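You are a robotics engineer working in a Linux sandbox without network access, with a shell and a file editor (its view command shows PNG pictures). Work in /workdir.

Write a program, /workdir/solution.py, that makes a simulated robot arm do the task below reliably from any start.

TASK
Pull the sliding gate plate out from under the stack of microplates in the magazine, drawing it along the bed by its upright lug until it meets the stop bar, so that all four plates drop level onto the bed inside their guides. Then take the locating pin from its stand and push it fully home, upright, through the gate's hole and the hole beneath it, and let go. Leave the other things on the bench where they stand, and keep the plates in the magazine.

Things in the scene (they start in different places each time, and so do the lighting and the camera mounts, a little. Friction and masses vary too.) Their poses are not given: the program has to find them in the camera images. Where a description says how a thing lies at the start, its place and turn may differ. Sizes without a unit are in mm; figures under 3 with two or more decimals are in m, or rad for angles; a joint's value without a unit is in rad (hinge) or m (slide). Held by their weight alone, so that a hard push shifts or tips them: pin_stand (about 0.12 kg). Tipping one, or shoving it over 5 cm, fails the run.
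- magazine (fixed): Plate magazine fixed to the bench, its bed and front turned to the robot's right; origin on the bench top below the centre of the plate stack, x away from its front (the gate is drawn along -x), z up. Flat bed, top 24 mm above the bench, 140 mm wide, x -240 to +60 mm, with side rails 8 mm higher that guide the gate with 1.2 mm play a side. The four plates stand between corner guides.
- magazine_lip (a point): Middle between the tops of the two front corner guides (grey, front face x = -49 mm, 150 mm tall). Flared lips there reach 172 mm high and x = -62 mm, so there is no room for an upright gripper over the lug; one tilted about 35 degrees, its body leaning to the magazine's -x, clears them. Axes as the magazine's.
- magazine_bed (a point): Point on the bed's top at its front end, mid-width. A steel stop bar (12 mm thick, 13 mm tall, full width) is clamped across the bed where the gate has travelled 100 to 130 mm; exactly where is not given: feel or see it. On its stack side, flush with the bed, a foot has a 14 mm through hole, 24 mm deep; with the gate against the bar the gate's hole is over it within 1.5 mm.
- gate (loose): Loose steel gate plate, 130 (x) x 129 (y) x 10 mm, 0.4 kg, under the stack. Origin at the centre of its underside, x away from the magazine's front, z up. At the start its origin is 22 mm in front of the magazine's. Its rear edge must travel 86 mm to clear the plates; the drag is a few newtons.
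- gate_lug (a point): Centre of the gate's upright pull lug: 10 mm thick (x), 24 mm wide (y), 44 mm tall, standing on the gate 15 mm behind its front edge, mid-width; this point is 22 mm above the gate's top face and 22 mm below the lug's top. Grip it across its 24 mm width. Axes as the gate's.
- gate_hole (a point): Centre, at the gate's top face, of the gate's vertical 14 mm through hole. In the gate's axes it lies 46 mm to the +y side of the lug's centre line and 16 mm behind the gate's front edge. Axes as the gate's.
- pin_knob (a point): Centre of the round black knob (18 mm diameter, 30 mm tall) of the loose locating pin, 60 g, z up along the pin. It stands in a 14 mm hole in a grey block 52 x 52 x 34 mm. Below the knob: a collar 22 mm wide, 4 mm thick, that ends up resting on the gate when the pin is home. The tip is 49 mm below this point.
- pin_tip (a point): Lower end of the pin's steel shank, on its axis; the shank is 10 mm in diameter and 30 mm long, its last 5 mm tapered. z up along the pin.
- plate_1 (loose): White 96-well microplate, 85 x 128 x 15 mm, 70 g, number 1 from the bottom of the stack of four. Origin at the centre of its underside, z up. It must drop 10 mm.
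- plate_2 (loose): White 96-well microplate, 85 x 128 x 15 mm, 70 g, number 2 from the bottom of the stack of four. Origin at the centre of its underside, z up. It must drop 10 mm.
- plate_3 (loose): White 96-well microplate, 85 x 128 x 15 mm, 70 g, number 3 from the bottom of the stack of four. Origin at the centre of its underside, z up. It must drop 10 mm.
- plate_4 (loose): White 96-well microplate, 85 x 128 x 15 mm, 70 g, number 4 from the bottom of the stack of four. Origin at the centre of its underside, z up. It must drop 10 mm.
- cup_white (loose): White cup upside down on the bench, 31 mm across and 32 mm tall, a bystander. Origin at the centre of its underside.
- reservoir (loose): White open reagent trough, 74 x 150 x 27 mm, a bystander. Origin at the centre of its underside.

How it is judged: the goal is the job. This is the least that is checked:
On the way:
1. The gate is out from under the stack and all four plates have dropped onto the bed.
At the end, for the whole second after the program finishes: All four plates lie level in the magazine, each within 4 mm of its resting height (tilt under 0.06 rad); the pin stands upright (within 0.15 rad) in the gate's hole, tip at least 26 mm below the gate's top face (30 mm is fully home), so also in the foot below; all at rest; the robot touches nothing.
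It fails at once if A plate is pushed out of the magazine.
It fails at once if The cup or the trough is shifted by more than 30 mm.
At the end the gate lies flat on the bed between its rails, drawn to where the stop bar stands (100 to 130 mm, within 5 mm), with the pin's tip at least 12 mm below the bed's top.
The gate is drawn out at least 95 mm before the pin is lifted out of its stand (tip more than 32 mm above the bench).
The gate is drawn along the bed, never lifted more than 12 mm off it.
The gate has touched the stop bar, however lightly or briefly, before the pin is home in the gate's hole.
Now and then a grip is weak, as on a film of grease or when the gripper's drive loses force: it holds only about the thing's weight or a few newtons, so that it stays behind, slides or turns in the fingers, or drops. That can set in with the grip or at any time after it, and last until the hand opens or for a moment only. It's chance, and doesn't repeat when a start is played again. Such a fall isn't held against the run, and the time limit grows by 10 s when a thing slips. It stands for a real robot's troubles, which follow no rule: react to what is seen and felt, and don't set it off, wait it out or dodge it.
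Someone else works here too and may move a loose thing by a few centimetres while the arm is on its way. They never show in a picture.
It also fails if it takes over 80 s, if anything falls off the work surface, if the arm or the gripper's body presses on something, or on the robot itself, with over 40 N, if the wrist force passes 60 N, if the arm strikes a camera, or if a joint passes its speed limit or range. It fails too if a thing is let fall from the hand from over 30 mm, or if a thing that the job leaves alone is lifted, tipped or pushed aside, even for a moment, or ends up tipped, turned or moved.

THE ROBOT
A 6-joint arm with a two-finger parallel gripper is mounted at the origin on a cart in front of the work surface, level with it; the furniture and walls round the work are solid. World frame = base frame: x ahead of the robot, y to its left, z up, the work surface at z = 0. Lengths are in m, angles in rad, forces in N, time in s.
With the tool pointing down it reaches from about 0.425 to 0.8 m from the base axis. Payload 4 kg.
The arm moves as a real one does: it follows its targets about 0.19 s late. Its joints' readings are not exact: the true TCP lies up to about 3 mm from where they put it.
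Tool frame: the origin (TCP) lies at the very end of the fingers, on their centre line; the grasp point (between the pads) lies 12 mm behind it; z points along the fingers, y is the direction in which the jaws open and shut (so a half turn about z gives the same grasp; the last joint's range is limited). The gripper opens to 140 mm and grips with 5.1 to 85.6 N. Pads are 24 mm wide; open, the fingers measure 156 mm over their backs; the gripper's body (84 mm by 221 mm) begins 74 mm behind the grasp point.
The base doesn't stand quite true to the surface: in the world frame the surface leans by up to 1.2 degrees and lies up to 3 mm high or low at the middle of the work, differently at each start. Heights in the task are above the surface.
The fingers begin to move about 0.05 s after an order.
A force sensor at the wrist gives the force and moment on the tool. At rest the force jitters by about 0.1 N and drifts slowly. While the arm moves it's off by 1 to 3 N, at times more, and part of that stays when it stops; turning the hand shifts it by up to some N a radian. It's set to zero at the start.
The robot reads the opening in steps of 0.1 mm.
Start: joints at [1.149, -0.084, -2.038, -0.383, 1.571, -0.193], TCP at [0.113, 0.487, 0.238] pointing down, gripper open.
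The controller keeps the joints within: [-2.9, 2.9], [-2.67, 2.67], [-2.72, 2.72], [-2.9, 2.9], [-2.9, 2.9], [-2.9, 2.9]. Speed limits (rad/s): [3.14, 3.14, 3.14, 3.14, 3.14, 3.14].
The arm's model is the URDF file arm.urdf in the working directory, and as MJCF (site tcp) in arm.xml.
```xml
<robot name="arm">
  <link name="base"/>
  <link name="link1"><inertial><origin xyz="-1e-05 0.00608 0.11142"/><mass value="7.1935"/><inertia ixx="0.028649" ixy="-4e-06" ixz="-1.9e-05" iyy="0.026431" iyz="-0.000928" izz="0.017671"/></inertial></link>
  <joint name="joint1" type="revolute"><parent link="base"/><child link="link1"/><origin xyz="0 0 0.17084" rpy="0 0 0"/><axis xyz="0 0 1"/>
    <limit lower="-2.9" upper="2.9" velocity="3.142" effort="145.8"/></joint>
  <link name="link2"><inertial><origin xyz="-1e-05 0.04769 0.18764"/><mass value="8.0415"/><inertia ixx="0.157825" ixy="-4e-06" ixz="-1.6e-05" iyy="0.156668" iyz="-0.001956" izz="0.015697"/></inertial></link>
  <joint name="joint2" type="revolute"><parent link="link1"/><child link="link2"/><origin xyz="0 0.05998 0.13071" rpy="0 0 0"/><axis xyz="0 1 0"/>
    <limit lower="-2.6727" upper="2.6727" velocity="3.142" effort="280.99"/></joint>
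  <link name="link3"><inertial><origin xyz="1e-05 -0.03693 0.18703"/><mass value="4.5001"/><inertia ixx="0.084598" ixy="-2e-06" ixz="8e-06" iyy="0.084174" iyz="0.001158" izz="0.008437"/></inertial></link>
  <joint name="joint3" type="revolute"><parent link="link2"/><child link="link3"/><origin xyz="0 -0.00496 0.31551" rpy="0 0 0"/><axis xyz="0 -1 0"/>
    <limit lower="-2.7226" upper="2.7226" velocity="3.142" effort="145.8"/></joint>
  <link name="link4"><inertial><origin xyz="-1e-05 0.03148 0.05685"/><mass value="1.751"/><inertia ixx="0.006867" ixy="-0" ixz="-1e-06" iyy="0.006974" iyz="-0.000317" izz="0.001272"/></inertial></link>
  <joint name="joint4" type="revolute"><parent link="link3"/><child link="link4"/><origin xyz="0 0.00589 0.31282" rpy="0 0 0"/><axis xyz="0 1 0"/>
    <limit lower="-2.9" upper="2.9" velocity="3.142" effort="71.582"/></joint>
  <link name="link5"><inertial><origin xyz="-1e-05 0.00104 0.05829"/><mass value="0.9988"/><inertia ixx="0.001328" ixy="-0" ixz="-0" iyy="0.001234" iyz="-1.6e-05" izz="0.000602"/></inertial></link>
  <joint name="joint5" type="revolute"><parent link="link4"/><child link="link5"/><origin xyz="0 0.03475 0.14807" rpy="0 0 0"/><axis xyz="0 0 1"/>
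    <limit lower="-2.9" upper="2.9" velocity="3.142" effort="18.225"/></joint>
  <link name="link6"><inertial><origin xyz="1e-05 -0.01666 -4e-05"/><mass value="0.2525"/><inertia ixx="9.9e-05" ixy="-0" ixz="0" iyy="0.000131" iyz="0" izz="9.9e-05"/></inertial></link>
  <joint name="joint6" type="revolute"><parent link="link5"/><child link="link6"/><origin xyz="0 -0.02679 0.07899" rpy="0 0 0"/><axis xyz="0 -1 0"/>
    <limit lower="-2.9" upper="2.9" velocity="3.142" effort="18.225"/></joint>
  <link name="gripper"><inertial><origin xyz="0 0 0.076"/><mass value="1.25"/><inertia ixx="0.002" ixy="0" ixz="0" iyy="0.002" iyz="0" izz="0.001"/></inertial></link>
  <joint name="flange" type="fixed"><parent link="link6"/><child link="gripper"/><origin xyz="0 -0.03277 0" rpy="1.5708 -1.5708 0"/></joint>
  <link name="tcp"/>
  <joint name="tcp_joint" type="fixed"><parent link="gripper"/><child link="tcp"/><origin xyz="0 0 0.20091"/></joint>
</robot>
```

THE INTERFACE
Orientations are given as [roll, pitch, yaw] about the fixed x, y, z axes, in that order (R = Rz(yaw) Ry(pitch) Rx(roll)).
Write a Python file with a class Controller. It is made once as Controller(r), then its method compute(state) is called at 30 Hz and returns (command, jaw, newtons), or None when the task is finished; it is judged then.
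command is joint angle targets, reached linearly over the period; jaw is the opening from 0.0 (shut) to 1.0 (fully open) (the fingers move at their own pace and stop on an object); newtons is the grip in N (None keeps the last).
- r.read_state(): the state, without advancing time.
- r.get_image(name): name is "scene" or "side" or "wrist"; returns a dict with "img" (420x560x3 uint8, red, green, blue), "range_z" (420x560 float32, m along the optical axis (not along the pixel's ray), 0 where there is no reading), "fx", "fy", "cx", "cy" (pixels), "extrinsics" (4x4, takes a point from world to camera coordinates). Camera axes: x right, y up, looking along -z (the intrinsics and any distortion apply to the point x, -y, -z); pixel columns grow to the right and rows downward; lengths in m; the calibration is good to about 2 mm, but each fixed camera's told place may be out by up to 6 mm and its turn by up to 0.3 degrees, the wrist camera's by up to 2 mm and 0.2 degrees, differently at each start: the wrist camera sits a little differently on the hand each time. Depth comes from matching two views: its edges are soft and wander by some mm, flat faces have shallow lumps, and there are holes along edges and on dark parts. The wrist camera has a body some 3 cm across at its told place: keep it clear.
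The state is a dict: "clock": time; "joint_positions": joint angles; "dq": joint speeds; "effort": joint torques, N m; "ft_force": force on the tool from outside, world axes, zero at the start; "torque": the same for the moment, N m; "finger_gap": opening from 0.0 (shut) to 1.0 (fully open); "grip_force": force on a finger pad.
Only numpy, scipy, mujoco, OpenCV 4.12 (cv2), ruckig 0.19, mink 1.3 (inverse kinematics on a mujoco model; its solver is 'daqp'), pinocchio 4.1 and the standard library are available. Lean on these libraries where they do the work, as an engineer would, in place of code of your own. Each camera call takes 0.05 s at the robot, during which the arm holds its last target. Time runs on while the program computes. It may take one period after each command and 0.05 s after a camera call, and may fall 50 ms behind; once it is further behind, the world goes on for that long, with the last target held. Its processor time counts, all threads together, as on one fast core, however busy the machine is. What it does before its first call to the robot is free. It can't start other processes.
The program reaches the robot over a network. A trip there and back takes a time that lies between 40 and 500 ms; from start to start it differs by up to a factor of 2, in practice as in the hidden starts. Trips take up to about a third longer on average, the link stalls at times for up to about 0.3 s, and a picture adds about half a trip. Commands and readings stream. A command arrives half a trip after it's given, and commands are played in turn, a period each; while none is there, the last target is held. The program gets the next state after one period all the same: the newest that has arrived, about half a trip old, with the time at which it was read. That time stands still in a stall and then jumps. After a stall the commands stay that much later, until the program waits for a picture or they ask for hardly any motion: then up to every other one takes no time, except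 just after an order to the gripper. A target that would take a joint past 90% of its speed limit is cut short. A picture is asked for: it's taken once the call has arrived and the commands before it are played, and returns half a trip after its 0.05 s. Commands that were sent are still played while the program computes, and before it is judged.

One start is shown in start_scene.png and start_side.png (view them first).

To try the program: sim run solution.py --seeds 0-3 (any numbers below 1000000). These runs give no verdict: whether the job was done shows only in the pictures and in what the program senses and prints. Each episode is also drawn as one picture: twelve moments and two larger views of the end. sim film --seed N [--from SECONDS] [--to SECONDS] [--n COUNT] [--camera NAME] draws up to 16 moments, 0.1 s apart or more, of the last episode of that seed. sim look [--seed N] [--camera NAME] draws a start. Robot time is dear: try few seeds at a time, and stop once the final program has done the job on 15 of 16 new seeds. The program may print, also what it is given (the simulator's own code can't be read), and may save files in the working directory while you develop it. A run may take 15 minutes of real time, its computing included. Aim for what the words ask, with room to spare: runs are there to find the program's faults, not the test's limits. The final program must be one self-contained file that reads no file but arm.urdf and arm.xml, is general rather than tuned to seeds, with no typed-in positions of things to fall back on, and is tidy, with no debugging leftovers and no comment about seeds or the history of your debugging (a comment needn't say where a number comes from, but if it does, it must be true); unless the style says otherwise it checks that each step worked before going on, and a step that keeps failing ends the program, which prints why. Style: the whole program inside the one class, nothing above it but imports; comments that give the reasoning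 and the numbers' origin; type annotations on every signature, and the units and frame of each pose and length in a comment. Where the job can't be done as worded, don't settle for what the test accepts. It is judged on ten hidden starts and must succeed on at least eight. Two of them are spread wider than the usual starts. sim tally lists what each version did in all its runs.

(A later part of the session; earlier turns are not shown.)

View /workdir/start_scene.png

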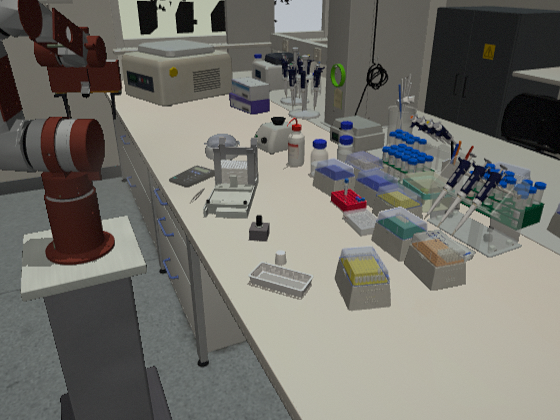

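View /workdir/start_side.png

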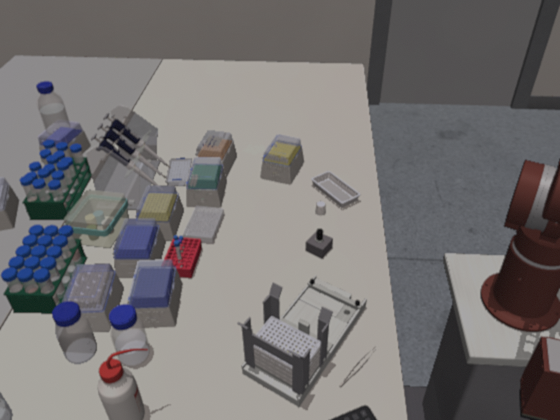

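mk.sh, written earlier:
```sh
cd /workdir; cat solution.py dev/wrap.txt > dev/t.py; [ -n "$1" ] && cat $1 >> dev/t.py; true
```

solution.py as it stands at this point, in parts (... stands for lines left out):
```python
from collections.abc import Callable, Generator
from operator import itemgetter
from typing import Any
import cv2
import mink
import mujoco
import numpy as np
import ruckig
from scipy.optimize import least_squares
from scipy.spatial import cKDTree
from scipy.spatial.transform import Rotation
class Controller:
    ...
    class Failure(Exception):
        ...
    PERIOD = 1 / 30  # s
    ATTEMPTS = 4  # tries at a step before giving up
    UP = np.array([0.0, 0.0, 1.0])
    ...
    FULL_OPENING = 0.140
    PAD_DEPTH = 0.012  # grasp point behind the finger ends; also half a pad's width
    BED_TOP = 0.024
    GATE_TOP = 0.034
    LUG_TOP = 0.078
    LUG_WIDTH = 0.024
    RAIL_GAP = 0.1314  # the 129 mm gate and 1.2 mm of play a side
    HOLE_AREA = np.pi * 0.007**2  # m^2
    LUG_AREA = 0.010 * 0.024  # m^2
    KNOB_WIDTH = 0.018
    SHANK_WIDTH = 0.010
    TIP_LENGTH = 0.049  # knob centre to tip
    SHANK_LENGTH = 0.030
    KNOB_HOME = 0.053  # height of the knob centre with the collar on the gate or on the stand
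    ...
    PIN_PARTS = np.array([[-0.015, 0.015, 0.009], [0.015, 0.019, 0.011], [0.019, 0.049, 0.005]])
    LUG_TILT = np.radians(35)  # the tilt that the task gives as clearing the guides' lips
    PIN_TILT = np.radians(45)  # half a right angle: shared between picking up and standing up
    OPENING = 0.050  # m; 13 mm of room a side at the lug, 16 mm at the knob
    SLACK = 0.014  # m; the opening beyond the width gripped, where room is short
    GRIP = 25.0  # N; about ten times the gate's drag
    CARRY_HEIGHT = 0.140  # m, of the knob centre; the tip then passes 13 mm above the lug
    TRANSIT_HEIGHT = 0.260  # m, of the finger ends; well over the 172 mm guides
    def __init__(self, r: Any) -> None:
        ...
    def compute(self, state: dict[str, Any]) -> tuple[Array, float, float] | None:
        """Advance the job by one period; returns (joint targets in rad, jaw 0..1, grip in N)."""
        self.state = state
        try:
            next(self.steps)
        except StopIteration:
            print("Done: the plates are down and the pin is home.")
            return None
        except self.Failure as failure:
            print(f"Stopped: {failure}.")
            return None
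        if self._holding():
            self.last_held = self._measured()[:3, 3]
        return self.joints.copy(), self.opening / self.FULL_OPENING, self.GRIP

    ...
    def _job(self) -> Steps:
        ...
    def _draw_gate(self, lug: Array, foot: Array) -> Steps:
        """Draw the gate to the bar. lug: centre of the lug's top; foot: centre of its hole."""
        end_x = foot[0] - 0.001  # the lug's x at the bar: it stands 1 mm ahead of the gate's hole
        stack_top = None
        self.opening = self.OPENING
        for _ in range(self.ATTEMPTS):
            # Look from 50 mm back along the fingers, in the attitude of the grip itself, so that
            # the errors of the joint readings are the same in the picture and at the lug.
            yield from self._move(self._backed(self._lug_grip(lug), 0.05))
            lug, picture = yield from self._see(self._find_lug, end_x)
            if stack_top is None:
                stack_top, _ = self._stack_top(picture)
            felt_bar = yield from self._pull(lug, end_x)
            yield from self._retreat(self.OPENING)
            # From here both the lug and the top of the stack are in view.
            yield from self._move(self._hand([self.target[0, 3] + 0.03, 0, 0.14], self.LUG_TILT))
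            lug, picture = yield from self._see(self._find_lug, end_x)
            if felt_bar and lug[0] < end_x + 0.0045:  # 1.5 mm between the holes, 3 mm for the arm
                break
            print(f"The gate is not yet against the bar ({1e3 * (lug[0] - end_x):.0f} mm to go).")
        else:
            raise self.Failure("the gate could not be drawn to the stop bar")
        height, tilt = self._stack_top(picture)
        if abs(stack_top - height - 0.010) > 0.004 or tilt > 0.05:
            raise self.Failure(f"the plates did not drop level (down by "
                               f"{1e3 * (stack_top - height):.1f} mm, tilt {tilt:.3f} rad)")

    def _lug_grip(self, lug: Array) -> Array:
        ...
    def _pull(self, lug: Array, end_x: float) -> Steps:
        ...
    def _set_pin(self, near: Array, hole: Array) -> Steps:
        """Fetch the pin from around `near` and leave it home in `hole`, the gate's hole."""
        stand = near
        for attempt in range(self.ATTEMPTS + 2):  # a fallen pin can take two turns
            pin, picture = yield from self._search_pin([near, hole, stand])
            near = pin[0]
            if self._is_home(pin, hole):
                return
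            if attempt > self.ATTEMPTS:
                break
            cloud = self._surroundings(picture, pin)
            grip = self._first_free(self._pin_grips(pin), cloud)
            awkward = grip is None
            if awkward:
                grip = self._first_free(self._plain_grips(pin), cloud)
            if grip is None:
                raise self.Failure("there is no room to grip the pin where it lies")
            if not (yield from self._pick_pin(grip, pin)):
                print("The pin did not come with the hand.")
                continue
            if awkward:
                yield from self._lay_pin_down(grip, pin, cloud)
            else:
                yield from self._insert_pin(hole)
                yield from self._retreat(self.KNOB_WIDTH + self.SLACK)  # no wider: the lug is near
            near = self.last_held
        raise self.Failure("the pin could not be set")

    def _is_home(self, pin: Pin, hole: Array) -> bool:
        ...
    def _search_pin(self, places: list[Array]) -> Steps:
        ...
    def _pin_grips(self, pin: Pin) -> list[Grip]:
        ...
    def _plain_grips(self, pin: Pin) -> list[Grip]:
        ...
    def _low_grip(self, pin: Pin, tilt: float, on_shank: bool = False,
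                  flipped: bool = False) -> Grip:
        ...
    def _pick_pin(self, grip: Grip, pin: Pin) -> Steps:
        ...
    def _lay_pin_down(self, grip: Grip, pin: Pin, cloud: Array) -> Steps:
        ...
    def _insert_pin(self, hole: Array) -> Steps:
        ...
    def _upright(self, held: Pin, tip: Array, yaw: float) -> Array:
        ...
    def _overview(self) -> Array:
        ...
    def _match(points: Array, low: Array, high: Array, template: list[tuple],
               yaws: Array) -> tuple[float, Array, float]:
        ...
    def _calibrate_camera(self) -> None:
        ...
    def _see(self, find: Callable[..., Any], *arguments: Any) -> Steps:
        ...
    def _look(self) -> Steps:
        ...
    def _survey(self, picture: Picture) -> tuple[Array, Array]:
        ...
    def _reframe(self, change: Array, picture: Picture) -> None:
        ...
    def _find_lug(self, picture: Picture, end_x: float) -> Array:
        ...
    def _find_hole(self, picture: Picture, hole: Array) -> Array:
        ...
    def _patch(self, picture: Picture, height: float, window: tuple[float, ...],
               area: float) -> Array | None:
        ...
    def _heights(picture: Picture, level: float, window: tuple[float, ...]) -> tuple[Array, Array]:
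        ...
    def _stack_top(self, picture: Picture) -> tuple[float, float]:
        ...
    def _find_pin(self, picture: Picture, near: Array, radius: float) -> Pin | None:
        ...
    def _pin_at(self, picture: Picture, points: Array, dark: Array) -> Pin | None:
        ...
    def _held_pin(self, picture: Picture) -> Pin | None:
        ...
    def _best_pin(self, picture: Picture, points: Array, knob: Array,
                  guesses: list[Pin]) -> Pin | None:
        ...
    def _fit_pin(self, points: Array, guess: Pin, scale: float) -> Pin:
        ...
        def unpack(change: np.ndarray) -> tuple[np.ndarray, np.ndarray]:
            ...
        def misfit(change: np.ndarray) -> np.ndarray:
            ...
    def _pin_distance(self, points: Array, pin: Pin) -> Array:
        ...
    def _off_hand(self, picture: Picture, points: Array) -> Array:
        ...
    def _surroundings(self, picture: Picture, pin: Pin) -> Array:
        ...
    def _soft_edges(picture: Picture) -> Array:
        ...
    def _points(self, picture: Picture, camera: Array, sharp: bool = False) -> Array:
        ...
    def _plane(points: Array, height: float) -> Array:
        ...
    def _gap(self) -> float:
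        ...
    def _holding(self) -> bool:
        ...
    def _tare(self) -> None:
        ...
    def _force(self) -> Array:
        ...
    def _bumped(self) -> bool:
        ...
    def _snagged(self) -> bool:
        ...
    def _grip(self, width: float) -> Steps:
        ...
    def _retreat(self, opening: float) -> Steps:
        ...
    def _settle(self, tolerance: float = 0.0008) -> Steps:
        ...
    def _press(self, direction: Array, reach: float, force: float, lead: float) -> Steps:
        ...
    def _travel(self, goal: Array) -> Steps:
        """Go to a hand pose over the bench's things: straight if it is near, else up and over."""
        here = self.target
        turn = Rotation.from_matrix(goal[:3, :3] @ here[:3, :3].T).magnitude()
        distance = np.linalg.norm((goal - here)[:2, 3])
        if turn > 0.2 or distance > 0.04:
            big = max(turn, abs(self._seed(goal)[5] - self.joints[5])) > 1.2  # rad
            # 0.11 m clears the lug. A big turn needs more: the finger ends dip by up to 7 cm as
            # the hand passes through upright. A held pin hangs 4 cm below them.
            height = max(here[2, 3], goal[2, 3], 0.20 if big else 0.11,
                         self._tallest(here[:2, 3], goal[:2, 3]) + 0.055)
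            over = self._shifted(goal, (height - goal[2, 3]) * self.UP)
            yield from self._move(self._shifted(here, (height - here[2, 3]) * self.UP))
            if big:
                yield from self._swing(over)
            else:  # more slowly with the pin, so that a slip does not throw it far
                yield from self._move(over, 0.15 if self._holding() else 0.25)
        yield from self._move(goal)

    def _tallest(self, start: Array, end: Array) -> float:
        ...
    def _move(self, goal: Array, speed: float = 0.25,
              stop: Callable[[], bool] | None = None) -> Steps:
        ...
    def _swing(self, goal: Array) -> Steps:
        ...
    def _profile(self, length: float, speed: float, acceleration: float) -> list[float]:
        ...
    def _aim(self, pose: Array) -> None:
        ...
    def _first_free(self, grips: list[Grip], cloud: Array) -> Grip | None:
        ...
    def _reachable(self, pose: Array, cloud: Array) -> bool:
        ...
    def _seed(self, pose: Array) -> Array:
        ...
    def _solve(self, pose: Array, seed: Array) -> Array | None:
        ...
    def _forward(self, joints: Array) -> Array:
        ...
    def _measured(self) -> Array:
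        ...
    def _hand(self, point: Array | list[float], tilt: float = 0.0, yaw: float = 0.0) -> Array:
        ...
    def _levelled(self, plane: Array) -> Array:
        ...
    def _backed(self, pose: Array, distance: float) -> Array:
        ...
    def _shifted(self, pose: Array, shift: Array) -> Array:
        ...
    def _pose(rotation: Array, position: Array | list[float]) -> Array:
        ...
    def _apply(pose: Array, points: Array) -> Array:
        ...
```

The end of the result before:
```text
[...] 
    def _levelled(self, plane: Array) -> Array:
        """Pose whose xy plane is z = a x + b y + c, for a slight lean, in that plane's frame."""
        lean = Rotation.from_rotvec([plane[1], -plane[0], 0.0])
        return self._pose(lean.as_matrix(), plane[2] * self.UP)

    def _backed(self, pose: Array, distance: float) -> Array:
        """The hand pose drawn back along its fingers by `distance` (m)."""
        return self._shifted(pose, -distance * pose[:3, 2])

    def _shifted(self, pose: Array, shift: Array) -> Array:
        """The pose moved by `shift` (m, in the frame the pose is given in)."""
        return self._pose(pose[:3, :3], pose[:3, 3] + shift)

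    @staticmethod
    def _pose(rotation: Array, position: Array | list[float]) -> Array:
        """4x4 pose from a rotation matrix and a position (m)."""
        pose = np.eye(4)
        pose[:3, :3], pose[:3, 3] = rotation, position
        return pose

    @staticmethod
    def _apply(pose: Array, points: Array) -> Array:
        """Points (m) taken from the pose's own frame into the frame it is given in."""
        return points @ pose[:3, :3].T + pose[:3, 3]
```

```bash
cd /workdir; python3 - <<'E'
s=open('solution.py').read()
def rep(a,b):
    global s
    assert s.count(a)==1,(s.count(a),a); s=s.replace(a,b)
rep('''            yield from self._move(self._shifted(here, (height - here[2, 3]) * self.UP))
''','''            if not (yield from self._move(self._shifted(here, (height - here[2, 3]) * self.UP))):
                return
''')
rep('''        except StopIteration:
            print("Done: the plates are down and the pin is home.")
''','''        except StopIteration:
            print("Done.")
''')
rep('''        if abs(stack_top - height - 0.010) > 0.004 or tilt > 0.05:
            raise self.Failure(f"the plates did not drop level (down by "
                               f"{1e3 * (stack_top - height):.1f} mm, tilt {tilt:.3f} rad)")
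''','''        drop = stack_top - height
        print(f"The gate is at the bar; the stack dropped {1e3 * drop:.1f} mm, tilt {tilt:.3f}.")
        if abs(drop - 0.010) > 0.004 or tilt > 0.05:  # just inside the task's 4 mm and 0.06 rad
            raise self.Failure("the plates did not drop level onto the bed")
''')
rep("  # just inside the task's 4 mm and 0.06 rad","  # the task allows 4 mm and 0.06 rad")
rep('''            if self._is_home(pin, hole):
''','''            if self._is_home(pin, hole):
                depth = self.GATE_TOP + self.TIP_LENGTH - pin[0][2]
                print(f"The pin is home, its tip {1e3 * depth:.1f} mm below the gate's top.")
''')
rep('"The pin did not come with the hand."','"The pin could not be gripped where it was seen."')
rep('''                yield from self._insert_pin(hole)
''','''                yield from self._insert_pin(hole)
                if not self._holding():
                    print("The pin slipped out of the fingers.")
''')
rep('''            if attempt > self.ATTEMPTS:
''','''            if attempt > self.ATTEMPTS:  # the last turn is only there to check the one before
''')
open('solution.py','w').write(s)
E
awk 'length>100{print FILENAME": "FNR}' solution.py; sed -n 292,700p solution.py; sh dev/mk.sh dev/drop.txt; sim run dev/t.py --seeds 20,21 | grep -v -e _lug -e _stack -e _survey -e _held
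```

```text

    def _lay_pin_down(self, grip: Grip, pin: Pin, cloud: Array) -> Steps:
        """Lay the pin, picked up from pose `pin`, on free bench where a tilted hand can reach."""
        centre, axis = pin
        # Spots in front of the magazine with 5 cm of bare bench all round.
        spots = np.mgrid[-0.48:-0.28:0.03, -0.24:0.22:0.03, 0.010:0.011].reshape(3, -1).T
        free = cKDTree(cloud[cloud[:, 2] > 0.015, :2]).query(spots[:, :2])[0] > 0.05
        bench = cKDTree(self.bench[::4, :2])
        for offset in 0.05 * np.array([[1, 0], [-1, 0], [0, 1], [0, -1]]):
            free &= bench.query(spots[:, :2] + offset)[0] < 0.015
        # Best are a short way and little turning, now and later: the hole is entered at 180 deg.
        heading = np.arctan2(axis[1], axis[0])
        options = []
        for spot in spots[free]:
            for yaw in np.radians(range(0, 360, 45)):
                turn = Rotation.from_euler("z", yaw - heading)
                turning = turn.magnitude() + abs(yaw - np.pi)  # rad, each worth about 0.1 m
                options.append((np.linalg.norm(spot - centre) + 0.1 * turning, spot, turn))
        for _, spot, turn in sorted(options, key=itemgetter(0))[:250]:
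            pose = self._pose(turn.as_matrix(), spot - turn.apply(centre)) @ grip[0]
            retake, width, opening = self._pin_grips((spot, turn.apply(axis)))[0]
            # Taking it again is tried 8 mm lower, as a margin for the pin's rolling.
            needs = [(self._shifted(retake, -0.008 * self.UP), width, opening), (pose, *grip[1:])]
            if all(self._first_free([need], cloud) is not None for need in needs):
                yield from self._travel(self._shifted(pose, 0.008 * self.UP))
                yield from self._settle()
                self._tare()
                yield from self._press(-self.UP, 0.014, 3.0, 0.003)
                yield from self._retreat(grip[2])
                return
        raise self.Failure("there is no free place to turn the fallen pin")

    def _insert_pin(self, hole: Array) -> Steps:
        """Carry the held pin to `hole` and push it home, or go on until the jaws have lost it."""
        held, _ = yield from self._see(self._held_pin)
        if held is None:
            return
        # The hand must lean away from the stack, which for a pin slanting towards the camera
        # means turning the hand round.
        yaws = [180, 200, 160, 220, 240] if held[1][0] > 0.1 else [0, 20, -20]
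        home_tip = hole - self.SHANK_LENGTH * self.UP
        for yaw in np.radians(yaws):
            if self._reachable(self._upright(held, home_tip, yaw), self.obstacles):
                break
        else:
            raise self.Failure("the hole is out of reach with the pin held as it is")
        # 55 mm over the hole and 10 mm in front of it the pin does not hide it.
        yield from self._travel(self._upright(held, hole + [-0.010, 0.0, 0.055], yaw))
        held, picture = yield from self._see(self._held_pin)
        if held is None:
            return
        hole = self._find_hole(picture, hole)
        yield from self._move(self._upright(held, hole + 0.012 * self.UP, yaw), 0.10)
        # If the tip lands on the gate, the next tries are 3 mm to each side.
        for offset in 0.003 * np.array([[0, 0, 0], [1, 0, 0], [-1, 0, 0], [0, 1, 0], [0, -1, 0]]):
            held, _ = yield from self._see(self._held_pin)  # it may have slid or turned since
            if held is None:
                return
            yield from self._move(self._upright(held, hole + offset + 0.004 * self.UP, yaw), 0.08)
            yield from self._settle()
            self._tare()
            start = self._measured()[2, 3]
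            # The arm yields about 10 N/mm downwards, so a 2.5 mm lead is some 25 N at most.
            yield from self._press(-self.UP, self.SHANK_LENGTH + 0.008, 6.0, 0.0025)
            depth = start - self._measured()[2, 3] - 0.004  # of the tip below the gate's top
            if depth > 0.020 or not self._holding():  # through the gate and well into the foot
                return
            print(f"The pin stopped {1e3 * depth:.0f} mm into the hole.")
            yield from self._move(self._shifted(self.target, (depth + 0.012) * self.UP), 0.06)
        raise self.Failure("the pin will not go into the hole")

    def _upright(self, held: Pin, tip: Array, yaw: float) -> Array:
        """Hand pose that stands the pin (`held`, tool frame) upright with its tip at `tip`."""
        centre, axis = held
        pose = self._hand(tip, -np.arctan2(axis[0], axis[2]), yaw)
        return self._shifted(pose, -pose[:3, :3] @ (centre + self.TIP_LENGTH * axis))

    # ---------------------------------------------------------------- seeing

    def _overview(self) -> Array:
        """Place the magazine frame to about 1 cm with the fixed cameras; returns the pin's place.

        Both things are found by sliding a template of their heights over the view from above.
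        """
        low, high = np.array([0.25, -0.60]), np.array([0.95, 0.55])  # world xy that is in reach
        clouds, firm = [], []
        for picture in [self.robot.get_image(name) for name in ("scene", "side")]:
            camera = np.linalg.inv(picture["extrinsics"])
            points = self._points(picture, camera)
            inside = np.all((points[..., :2] > low) & (points[..., :2] < high), axis=-1)
            points = points[inside]
            bench = self._plane(points, 0.0)  # per camera, which takes out most of its error
            points[:, 2] -= points[:, :2] @ bench[:2] + bench[2]
            clouds.append(points)
            firm.append(points[~self._soft_edges(picture)[inside]])
        points = np.vstack(clouds)  # world x and y, height above the bench

        # Each template part: weight, band of heights, boxes (x from, x to, |y| from, |y| to).
        magazine = [(1, (0.015, 0.045), [(-0.235, -0.090, -1, 0.065)]),  # bed
                    (1, (0.075, 0.105), [(-0.040, 0.040, -1, 0.060)]),  # stack
                    (1, (0.125, 0.180), [(-0.060, -0.035, 0.050, 0.075),
                                         (0.035, 0.060, -1, 0.075)]),  # guides
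                    (1, (-0.01, 0.010), [(-0.240, 0.060, 0.080, 0.100),
                                         (-0.270, -0.250, -1, 0.070)])]  # bare bench around
        stand = [(1, (0.026, 0.042), [(-0.024, 0.024, -1, 0.024)]),  # block
                 (1, (0.050, 0.074), [(-0.009, 0.009, -1, 0.009)]),  # knob
                 (1, (-0.01, 0.010), [(-0.054, 0.054, 0.040, 0.054), (-0.054, -0.040, -1, 0.040),
                                      (0.040, 0.054, -1, 0.040)]),  # bare bench around
                 (-3, (0.050, 0.300), [(-0.054, 0.054, 0.024, 0.054), (-0.054, -0.024, -1, 0.024),
                                       (0.024, 0.054, -1, 0.024)])]  # nothing tall around
        # The magazine's front is turned to the robot's right, so its x axis has a +y part.
        fit, place, yaw = self._match(points, low, high, magazine, np.radians(range(0, 181, 4)))
        if fit < 2.5:  # of 4
            raise self.Failure("the magazine is not to be seen")
        _, pin_place, _ = self._match(points, low, high, stand, np.zeros(1))

        level = self._levelled(bench)
        self.magazine = level @ self._pose(Rotation.from_euler("z", yaw).as_matrix(), [*place, 0])
        self.target = self._forward(self.joints)
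        to_magazine = np.linalg.inv(self.magazine) @ level
        points = self._apply(to_magazine, np.vstack(firm))
        self.obstacles = points[(points[:, 2] > 0.012) & (points[:, 2] < 0.5)]
        self.bench = points[abs(points[:, 2]) < 0.006]
        return self._apply(to_magazine, np.array([*pin_place, self.KNOB_HOME]))

    @staticmethod
    def _match(points: Array, low: Array, high: Array, template: list[tuple],
               yaws: Array) -> tuple[float, Array, float]:
        """Best (score, xy, yaw) of a height template within low..high, in the points' frame."""
        cell = 0.005  # m; about two pixels of a fixed camera
        shape = tuple(np.ceil((high - low) / cell).astype(int) + 1)
        cells = ((points[:, :2] - low) / cell).astype(int)
        layers = []
        for _, (bottom, top), _ in template:
            layer = np.zeros(shape, np.float32)
            layer[tuple(cells[(points[:, 2] > bottom) & (points[:, 2] < top)].T)] = 1
            layers.append(layer)
        u, v = np.mgrid[-58:59, -58:59] * cell
        best = (-np.inf, low, 0.0)
        for yaw in yaws:
            x, y = np.cos(yaw) * u + np.sin(yaw) * v, abs(np.cos(yaw) * v - np.sin(yaw) * u)
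            score = np.zeros(shape, np.float32)
            for layer, (weight, _, boxes) in zip(layers, template):
                kernel = np.any([(x > a) & (x < b) & (y > c) & (y < d) for a, b, c, d in boxes], 0)
                score += cv2.filter2D(layer, -1, weight * kernel / kernel.sum(),
                                      borderType=cv2.BORDER_CONSTANT)
            if score.max() > best[0]:
                peak = np.array(np.unravel_index(score.argmax(), shape))
                best = (float(score.max()), low + cell * (peak + 0.5), float(yaw))
        return best

    def _calibrate_camera(self) -> None:
        """Measure the wrist camera's sideways error (up to 2 mm) on the open jaws' inner faces."""
        picture = self.robot.get_image("wrist")
        camera = np.linalg.inv(picture["extrinsics"] @ self.magazine)
        self.camera_mount = np.linalg.inv(self._measured()) @ camera
        x, y, z = self._points(picture, self.camera_mount).reshape(-1, 3).T  # tool frame
        pads = (abs(x) < 0.007) & (z > -0.035) & (z < -0.008) & (abs(y) < self._gap() / 2 + 0.004)
        left, right = y[pads & (y > 0)], y[pads & (y < 0)]
        if min(len(left), len(right)) < 20:
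            raise self.Failure("the wrist camera does not see the fingers")
        self.camera_shift = -(np.median(left) + np.median(right)) / 2

    def _see(self, find: Callable[..., Any], *arguments: Any) -> Steps:
        """Returns (find(picture, *arguments), picture), taking new pictures while that fails."""
        for tries_left in reversed(range(self.ATTEMPTS)):
            picture = yield from self._look()
            try:
                return find(picture, *arguments), picture
            except self.Failure:
                if tries_left == 0:
                    raise

    def _look(self) -> Steps:
        """Come to rest and return a wrist picture, with its camera and hand poses added."""
        yield from self._settle()
        picture = self.robot.get_image("wrist")
        camera = np.linalg.inv(picture["extrinsics"] @ self.magazine)
        picture["hand"] = camera @ np.linalg.inv(self.camera_mount)
        picture["camera"] = self._shifted(camera, self.camera_shift * picture["hand"][:3, 1])
        yield
        return picture

    def _survey(self, picture: Picture) -> tuple[Array, Array]:
        """Refine the magazine frame on the bench and the rails; returns (foot's hole, lug top)."""
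        bench = self._plane(self._points(picture, picture["camera"]).reshape(-1, 3), 0.0)
        self._reframe(self._levelled(bench), picture)
        # Across the stretch of bed that is bare wherever the bar is, find both rails' inner edges.
        grid, heights = self._heights(picture, self.BED_TOP + 0.006, (-0.175, -0.105, -0.1, 0.1))
        y, rail = grid[..., 1], heights > self.BED_TOP + 0.004
        left = np.where(rail & (y > 0), y, 1.0).min(axis=1)
        right = np.where(rail & (y < 0), y, -1.0).max(axis=1)
        good = abs(left - right - self.RAIL_GAP) < 0.003
        if good.sum() < 50:
            raise self.Failure("the magazine's rails are not where they should be")
        slope, middle = np.polyfit(grid[good, 0, 0], (left + right)[good] / 2, 1)
        turn = Rotation.from_euler("z", np.arctan(slope)).as_matrix()
        self._reframe(self._pose(turn, [0.0, middle, 0.0]), picture)
        # The hole is 46 mm off the centre line, 171 to 201 mm in front of the stack's centre.
        foot = self._patch(picture, self.BED_TOP, (-0.230, -0.145, 0.03, 0.062), -self.HOLE_AREA)
        if foot is None:
            raise self.Failure("the hole in the stop bar's foot is not to be seen")
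        return foot, self._find_lug(picture, foot[0])

    def _reframe(self, change: Array, picture: Picture) -> None:
        """Move the magazine frame to pose `change`, and re-express what is held in it."""
        back = np.linalg.inv(change)
        self.magazine = self.magazine @ change
        self.target = back @ self.target
        picture["camera"], picture["hand"] = back @ picture["camera"], back @ picture["hand"]
        # These keep their heights, which were measured from the bench already.
        for points in (self.obstacles, self.bench):
            points[:, :2] = self._apply(back, points)[:, :2]

    def _find_lug(self, picture: Picture, end_x: float) -> Array:
        """Centre of the lug's top, anywhere between the stack and x = end_x."""
        lug = self._patch(picture, self.LUG_TOP, (end_x - 0.02, -0.05, -0.02, 0.02), self.LUG_AREA)
        if lug is None:
            raise self.Failure("the gate's lug is not to be seen")
        return lug

    def _find_hole(self, picture: Picture, hole: Array) -> Array:
        """Centre of the gate's hole near `hole`; if it is hidden, the earlier measurement."""
        window = (hole[0] - 0.014, hole[0] + 0.014, hole[1] - 0.014, hole[1] + 0.014)
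        seen = self._patch(picture, self.GATE_TOP, window, -self.HOLE_AREA)
        return hole if seen is None else seen

    def _patch(self, picture: Picture, height: float, window: tuple[float, ...],
               area: float) -> Array | None:
        """Centre of a flat top (area > 0, m^2) or a hole (area < 0) at about `height`.

        The outline is cut 3 mm below the face, four times the depth noise. A slanting view sees
        that much of the walls on one side, so the map is drawn halfway down them.
        """
        _, heights = self._heights(picture, height, window)
        face = heights[abs(heights - height) < 0.005]
        if face.size < 100:
            return None
        height = float(np.median(face))
        grid, heights = self._heights(picture, height - 0.0015, window)
        mask = abs(heights - height) < 0.003 if area > 0 else heights < height - 0.003
        _, labels, stats, _ = cv2.connectedComponentsWithStats(mask.astype(np.uint8))
        cell_area = (grid[1, 0, 0] - grid[0, 0, 0]) ** 2
        misfit = abs(stats[1:, cv2.CC_STAT_AREA] * cell_area / abs(area) - 1)
        # What reaches the window's rim is a piece of something bigger, such as the bed's slot.
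        rim = np.concatenate([labels[0], labels[-1], labels[:, 0], labels[:, -1]])
        misfit[rim[rim > 0] - 1] = np.inf
        if misfit.size == 0 or misfit.min() > 0.45:
            return None
        return np.array([*grid[labels == 1 + misfit.argmin()].mean(axis=0), height])

    @staticmethod
    def _heights(picture: Picture, level: float, window: tuple[float, ...]) -> tuple[Array, Array]:
        """Map of what is seen through the plane z = level, within (x from, to, y from, to).

        Returns the xy grid (0.5 mm cells) and the heights, NaN where there is no reading.
        """
        grid = np.moveaxis(np.mgrid[window[0]:window[1]:0.0005, window[2]:window[3]:0.0005], 0, -1)
        view = np.linalg.inv(picture["camera"])
        x, y, z = np.moveaxis(grid @ view[:3, :2].T + level * view[:3, 2] + view[:3, 3], -1, 0)
        depth = picture["range_z"]
        valid = cv2.blur((depth > 0).astype(np.float32), (3, 3))
        filled = cv2.blur(depth, (3, 3)) / np.where(valid > 0.1, valid, np.nan)
        depth = cv2.remap(np.where(depth > 0, depth, filled),
                          (picture["cx"] - picture["fx"] * x / z).astype(np.float32),
                          (picture["cy"] + picture["fy"] * y / z).astype(np.float32),
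                          cv2.INTER_LINEAR, borderValue=np.nan)
        eye = picture["camera"][2, 3]
        return grid, eye + (eye - level) * depth / z

    def _stack_top(self, picture: Picture) -> tuple[float, float]:
        """Height and tilt (rad) of the top plate's upper face."""
        points = self._points(picture, picture["camera"]).reshape(-1, 3)
        points = points[(abs(points[:, 0]) < 0.03) & (abs(points[:, 1]) < 0.045)
                        & (points[:, 2] > 0.06) & (points[:, 2] < 0.12)]
        if len(points) < 300:
            raise self.Failure("the top of the stack is not to be seen")
        plane = self._plane(points, float(np.median(points[:, 2])))
        return float(plane[2]), float(np.hypot(plane[0], plane[1]))

    def _find_pin(self, picture: Picture, near: Array, radius: float) -> Pin | None:
        """The loose pin, standing or fallen, within `radius` of `near`.

        Dark spots that stand off the bench may be its knob; fitting its shape decides.
        """
        points = self._points(picture, picture["camera"], sharp=True)
        usable = self._off_hand(picture, points)
        pixel = (picture["camera"][2, 3] - 0.03) / picture["fx"]  # m across, near the bench
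        shade = picture["img"].max(axis=2).astype(np.float32)
        # Averaged over 14 mm, the knob stays black but the stop bar's small black screws do not.
        broad = cv2.blur(shade, (round(0.014 / pixel),) * 2)
        spots = (usable & (points[..., 2] > 0.010) & (points[..., 2] < 0.110)
                 & (np.linalg.norm(points[..., :2] - near[:2], axis=-1) < radius)
                 & (shade < 0.4 * np.percentile(shade, 80)))
        spots, shade, broad, points = points[spots], shade[spots], broad[spots], points[usable]
        fits = 0
        while len(spots) > 0 and fits < 5:  # a fit takes about 0.1 s
            darkest = broad.argmin()
            around = np.linalg.norm(spots - spots[darkest], axis=1) < 0.022
            dark = spots[around & (shade < 1.2 * broad[darkest] + 8)]
            spots, shade, broad = spots[~around], shade[~around], broad[~around]
            if len(dark) * pixel**2 > 160e-6:  # m^2; the knob's end alone is 254 mm^2
                fits += 1
                pin = self._pin_at(picture, points, dark)
                if pin is not None:
                    return pin
        return None

    def _pin_at(self, picture: Picture, points: Array, dark: Array) -> Pin | None:
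        """The pin whose knob shows as the points `dark`, or None if they are something else."""
        spot, top = dark.mean(axis=0), np.percentile(dark[:, 2], 90)
        distance = np.linalg.norm(points[:, :2] - spot[:2], axis=1)
        support = np.percentile(points[distance < 0.022, 2], 30)  # what it stands or lies on
        points = points[(distance < 0.06) & (points[:, 2] > support + 0.003)
                        & (points[:, 2] < top + 0.02)]
        if top - support < 0.012:
            return None
        guesses = [(np.array([*spot[:2], top - 0.015]), -self.UP)]
        guesses += [(np.array([*spot[:2], top - 0.009]), np.array([np.cos(a), np.sin(a), 0.0]))
                    for a in np.radians(range(0, 360, 45))]
        return self._best_pin(picture, points, dark, guesses)

    def _held_pin(self, picture: Picture) -> Pin | None:
        """The pin in the hand, tool frame, or None if the hand is empty."""
        if not self._holding():
            return None
        to_tool = np.linalg.inv(picture["hand"])
        points = self._points(picture, picture["camera"], sharp=True).reshape(-1, 3)
        x, y, z = self._apply(to_tool, points).T
        between = (abs(y) < 0.0065) & (abs(x) < 0.06) & (z > -0.05) & (z < 0.035)  # the pads
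        knob = between & (np.hypot(x, z + 0.010) < 0.018)
        if knob.sum() < 30:
            raise self.Failure("the pin cannot be made out between the fingers")
        hand = picture["hand"]
        guesses = [(self._apply(hand, np.array([0.0, 0.0, depth])),
                    hand[:3, :3] @ [np.sin(slant), 0.0, np.cos(slant)])
                   for slant in (0.0, self.PIN_TILT, -self.PIN_TILT) for depth in (-0.010, 0.004)]
        pin = self._best_pin(picture, points[between], points[knob], guesses)
        if pin is None:
            raise self.Failure("the pin cannot be made out between the fingers")
        # The flat pads centre the knob and keep its axis in their plane.
        centre = self._apply(to_tool, pin[0]) * [1, 0, 1]
        axis = to_tool[:3, :3] @ pin[1] * [1, 0, 1]
        if abs(axis[0]) < 0.025:  # a slant within the fit's own scatter is no slant
            axis[0] = 0.0
        return centre, axis / np.linalg.norm(axis)

    def _best_pin(self, picture: Picture, points: Array, knob: Array,
                  guesses: list[Pin]) -> Pin | None:
        """Of the fits to `points` from each guess, the one that explains most, if it is credible.

        Credible: nearly all of the points `knob` lie on it, and the camera does not see through it.
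        """
        view = np.linalg.inv(picture["camera"])
        best, most = None, 0
        for pin in guesses:
            # First the knob alone, then all that lies near that fit; 0.8 mm is the depth noise.
            for cloud, reach, scale in ((knob, 0.012, 0.0015), (points, 0.004, 0.0015),
                                        (points, 0.003, 0.0008)):  # m
                close = cloud[self._pin_distance(cloud, pin) < reach]
                if len(close) >= 30:
                    pin = self._fit_pin(close[::len(close) // 400 + 1], pin, scale)
            off = self._pin_distance(knob, pin)
            on_knob = abs(off) < 0.0012
            explained = np.sum(abs(self._pin_distance(points, pin)) < 0.0012) + 2 * on_knob.sum()
            # A real knob has about 90% of its points on the shape and hardly any outside it.
            if explained <= most or on_knob.mean() < 0.76 or np.mean(off > 0.002) > 0.07:
                continue
            x, y, z = self._apply(view, pin[0] + np.outer(np.linspace(-0.01, 0.04, 11), pin[1])).T
            rows = np.clip(picture["cy"] + picture["fy"] * y / z, 0, 419).round().astype(int)
            columns = np.clip(picture["cx"] - picture["fx"] * x / z, 0, 559).round().astype(int)
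            if np.sum(picture["range_z"][rows, columns] > 0.002 - z) <= 1:
                best, most = pin, explained
        return best

    def _fit_pin(self, points: Array, guess: Pin, scale: float) -> Pin:
        """Fit the pin's shape to the points; those over `scale` (m) off it count little."""
        across = np.linalg.svd(guess[1][None])[2][1:]  # two unit vectors square to the axis

        def unpack(change: np.ndarray) -> tuple[np.ndarray, np.ndarray]:
            axis = guess[1] + change[3:] @ across / 0.02  # scaled to move points like the shift
            return guess[0] + change[:3], axis / np.linalg.norm(axis)

        def misfit(change: np.ndarray) -> np.ndarray:
            return self._pin_distance(points, unpack(change))

        return unpack(least_squares(misfit, np.zeros(5), loss="cauchy", f_scale=scale,
                                    x_scale=0.003, gtol=None, ftol=1e-3, max_nfev=15).x)

    def _pin_distance(self, points: Array, pin: Pin) -> Array:
        """Signed distance of each point from the pin's surface, negative inside."""
        offsets = points - pin[0]
        along = offsets @ pin[1]
        out = np.sqrt(np.maximum(np.sum(offsets**2, axis=1) - along**2, 0.0))
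        start, end, radius = self.PIN_PARTS.T[..., None]
        axial, radial = np.maximum(start - along, along - end), out - radius
        outside = np.hypot(np.maximum(axial, 0), np.maximum(radial, 0))
        return (outside + np.minimum(np.maximum(axial, radial), 0)).min(axis=0)

    def _off_hand(self, picture: Picture, points: Array) -> Array:
        """Mask of the points that are valid and belong to neither the fingers nor the body."""
        x, y, z = np.moveaxis(self._apply(np.linalg.inv(picture["hand"]), points), -1, 0)
        fingers = (abs(x) < 0.02) & (abs(y) > self._gap() / 2 - 0.004) & (z < 0.004)
        return (z > -0.06) & ~fingers

    def _surroundings(self, picture: Picture, pin: Pin) -> Array:
        """Points that the hand must keep clear of when it goes for the pin."""
        points = self._points(picture, picture["camera"], sharp=True)
        # One pixel more is taken off every edge, as stray points there would pass for obstacles.
seed 20: ran (68.33 s, 1.39 s of it while the program computed)
  peaks (forces smoothed over 0.04 s; joint_speed as a share of its limit): {'wrist_N': 20.15, 'joint_speed': 0.64}
  printed:
    8.3 _grip True [-64.8  -1.   47. ] gap 23.8 shift 0.5
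    12.5 _press True [-182.8    0.3   47. ] gap 23.8 shift 0.5
    The gate is at the bar; the stack dropped 9.8 mm, tilt 0.003.
    18.0 _find_pin [-418.1 -276.4   52.3] [   5.3  -14.2 -999.9] (0.12)
    19.1 _find_pin [-417.8 -276.8   52.2] [   -0.     -3.9 -1000. ] (0.12)
    21.1 _find_pin [-417.7 -277.3   52.2] [   8.5   20.8 -999.7] (0.19)
    21.7 _grip True [-417.8 -276.8   42.2] gap 17.3 shift 0.5
    DROP at [-0.40390185 -0.25664097  0.13940496] 24.625
    The pin slipped out of the fingers.
    28.4 _find_pin [-339.7 -154.6    9.1] [-489.8 -869.5   64.1] (0.11)
    32.8 _find_pin [-337.7 -154.5    8.9] [-497.7 -865.1   61.7] (0.13)
    35.0 _find_pin None (0.03)
    35.3 _grip True [-336.1 -152.     2.8] gap 17.3 shift 0.5
    42.2 _press True [-327.4 -211.8    2.9] gap 17.3 shift 0.5
    43.4 _lay_pin_down None [-327.5 -210.6   58.1] gap 32.0 shift 0.5
    44.5 _find_pin [-330.  -210.3    9.1] [-997.9   19.2   62.5] (0.12)
    47.4 _find_pin [-329.7 -210.3    7.9] [-9.981e+02 -8.000e-01  6.230e+01] (0.12)
    49.5 _find_pin [-329.8 -210.2    8.1] [-998.2    4.7   59.5] (0.12)
    50.0 _grip True [-334.5 -210.3   10.9] gap 17.0 shift 0.5
    56.4 _find_hole [-186.6   45.6   34.3] (0.00)
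    63.8 _press True [-188.4   43.9   47.7] gap 17.0 shift 0.5
    66.9 _find_pin [-184.6   44.4   52.6] [ 7.0e-01 -9.8e+00 -1.0e+03] (0.13)
    The pin is home, its tip 30.4 mm below the gate's top.
    Done.
    data/r_1799222927021.pkl
seed 21: ran (29.52 s, 1.32 s of it while the program computed)
  peaks (forces smoothed over 0.04 s; joint_speed as a share of its limit): {'wrist_N': 16.59, 'joint_speed': 0.36}
  printed:
    8.0 _grip True [-66.   -0.4  47.4] gap 23.8 shift 0.4
    12.0 _press True [-177.3    1.1   47.6] gap 23.8 shift 0.4
    The gate is at the bar; the stack dropped 9.8 mm, tilt 0.005.
    16.6 _find_pin [-293.7 -157.8   52.5] [  14.8  -14.7 -999.8] (0.13)
    17.7 _find_pin None (0.03)
    The pin could not be gripped where it was seen.
    18.8 _find_pin [-293.8 -157.4   52.5] [  20.9    9.7 -999.7] (0.14)
    20.0 _find_pin None (0.14)
    The pin could not be gripped where it was seen.
    21.1 _find_pin [-293.9 -157.7   52.6] [  23.3   -9.3 -999.7] (0.13)
    22.3 _find_pin None (0.14)
    The pin could not be gripped where it was seen.
    23.6 _find_pin [-293.8 -157.6   52.5] [  10.   -11.1 -999.9] (0.10)
    24.7 _find_pin None (0.02)
    The pin could not be gripped where it was seen.
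    25.8 _find_pin [-294.  -157.7   52.6] [  22.4    2.2 -999.7] (0.13)
    27.0 _find_pin None (0.02)
    The pin could not be gripped where it was seen.
    28.1 _find_pin [-293.8 -157.6   52.5] [  14.8   -5.7 -999.9] (0.12)
    Stopped: the pin could not be set.
    data/r_1799222880519.pkl
seed 20 drawn, picture: /workdir/pics/film_41_20.png
seed 21 drawn, picture: /workdir/pics/film_41_21.png
2 run
```

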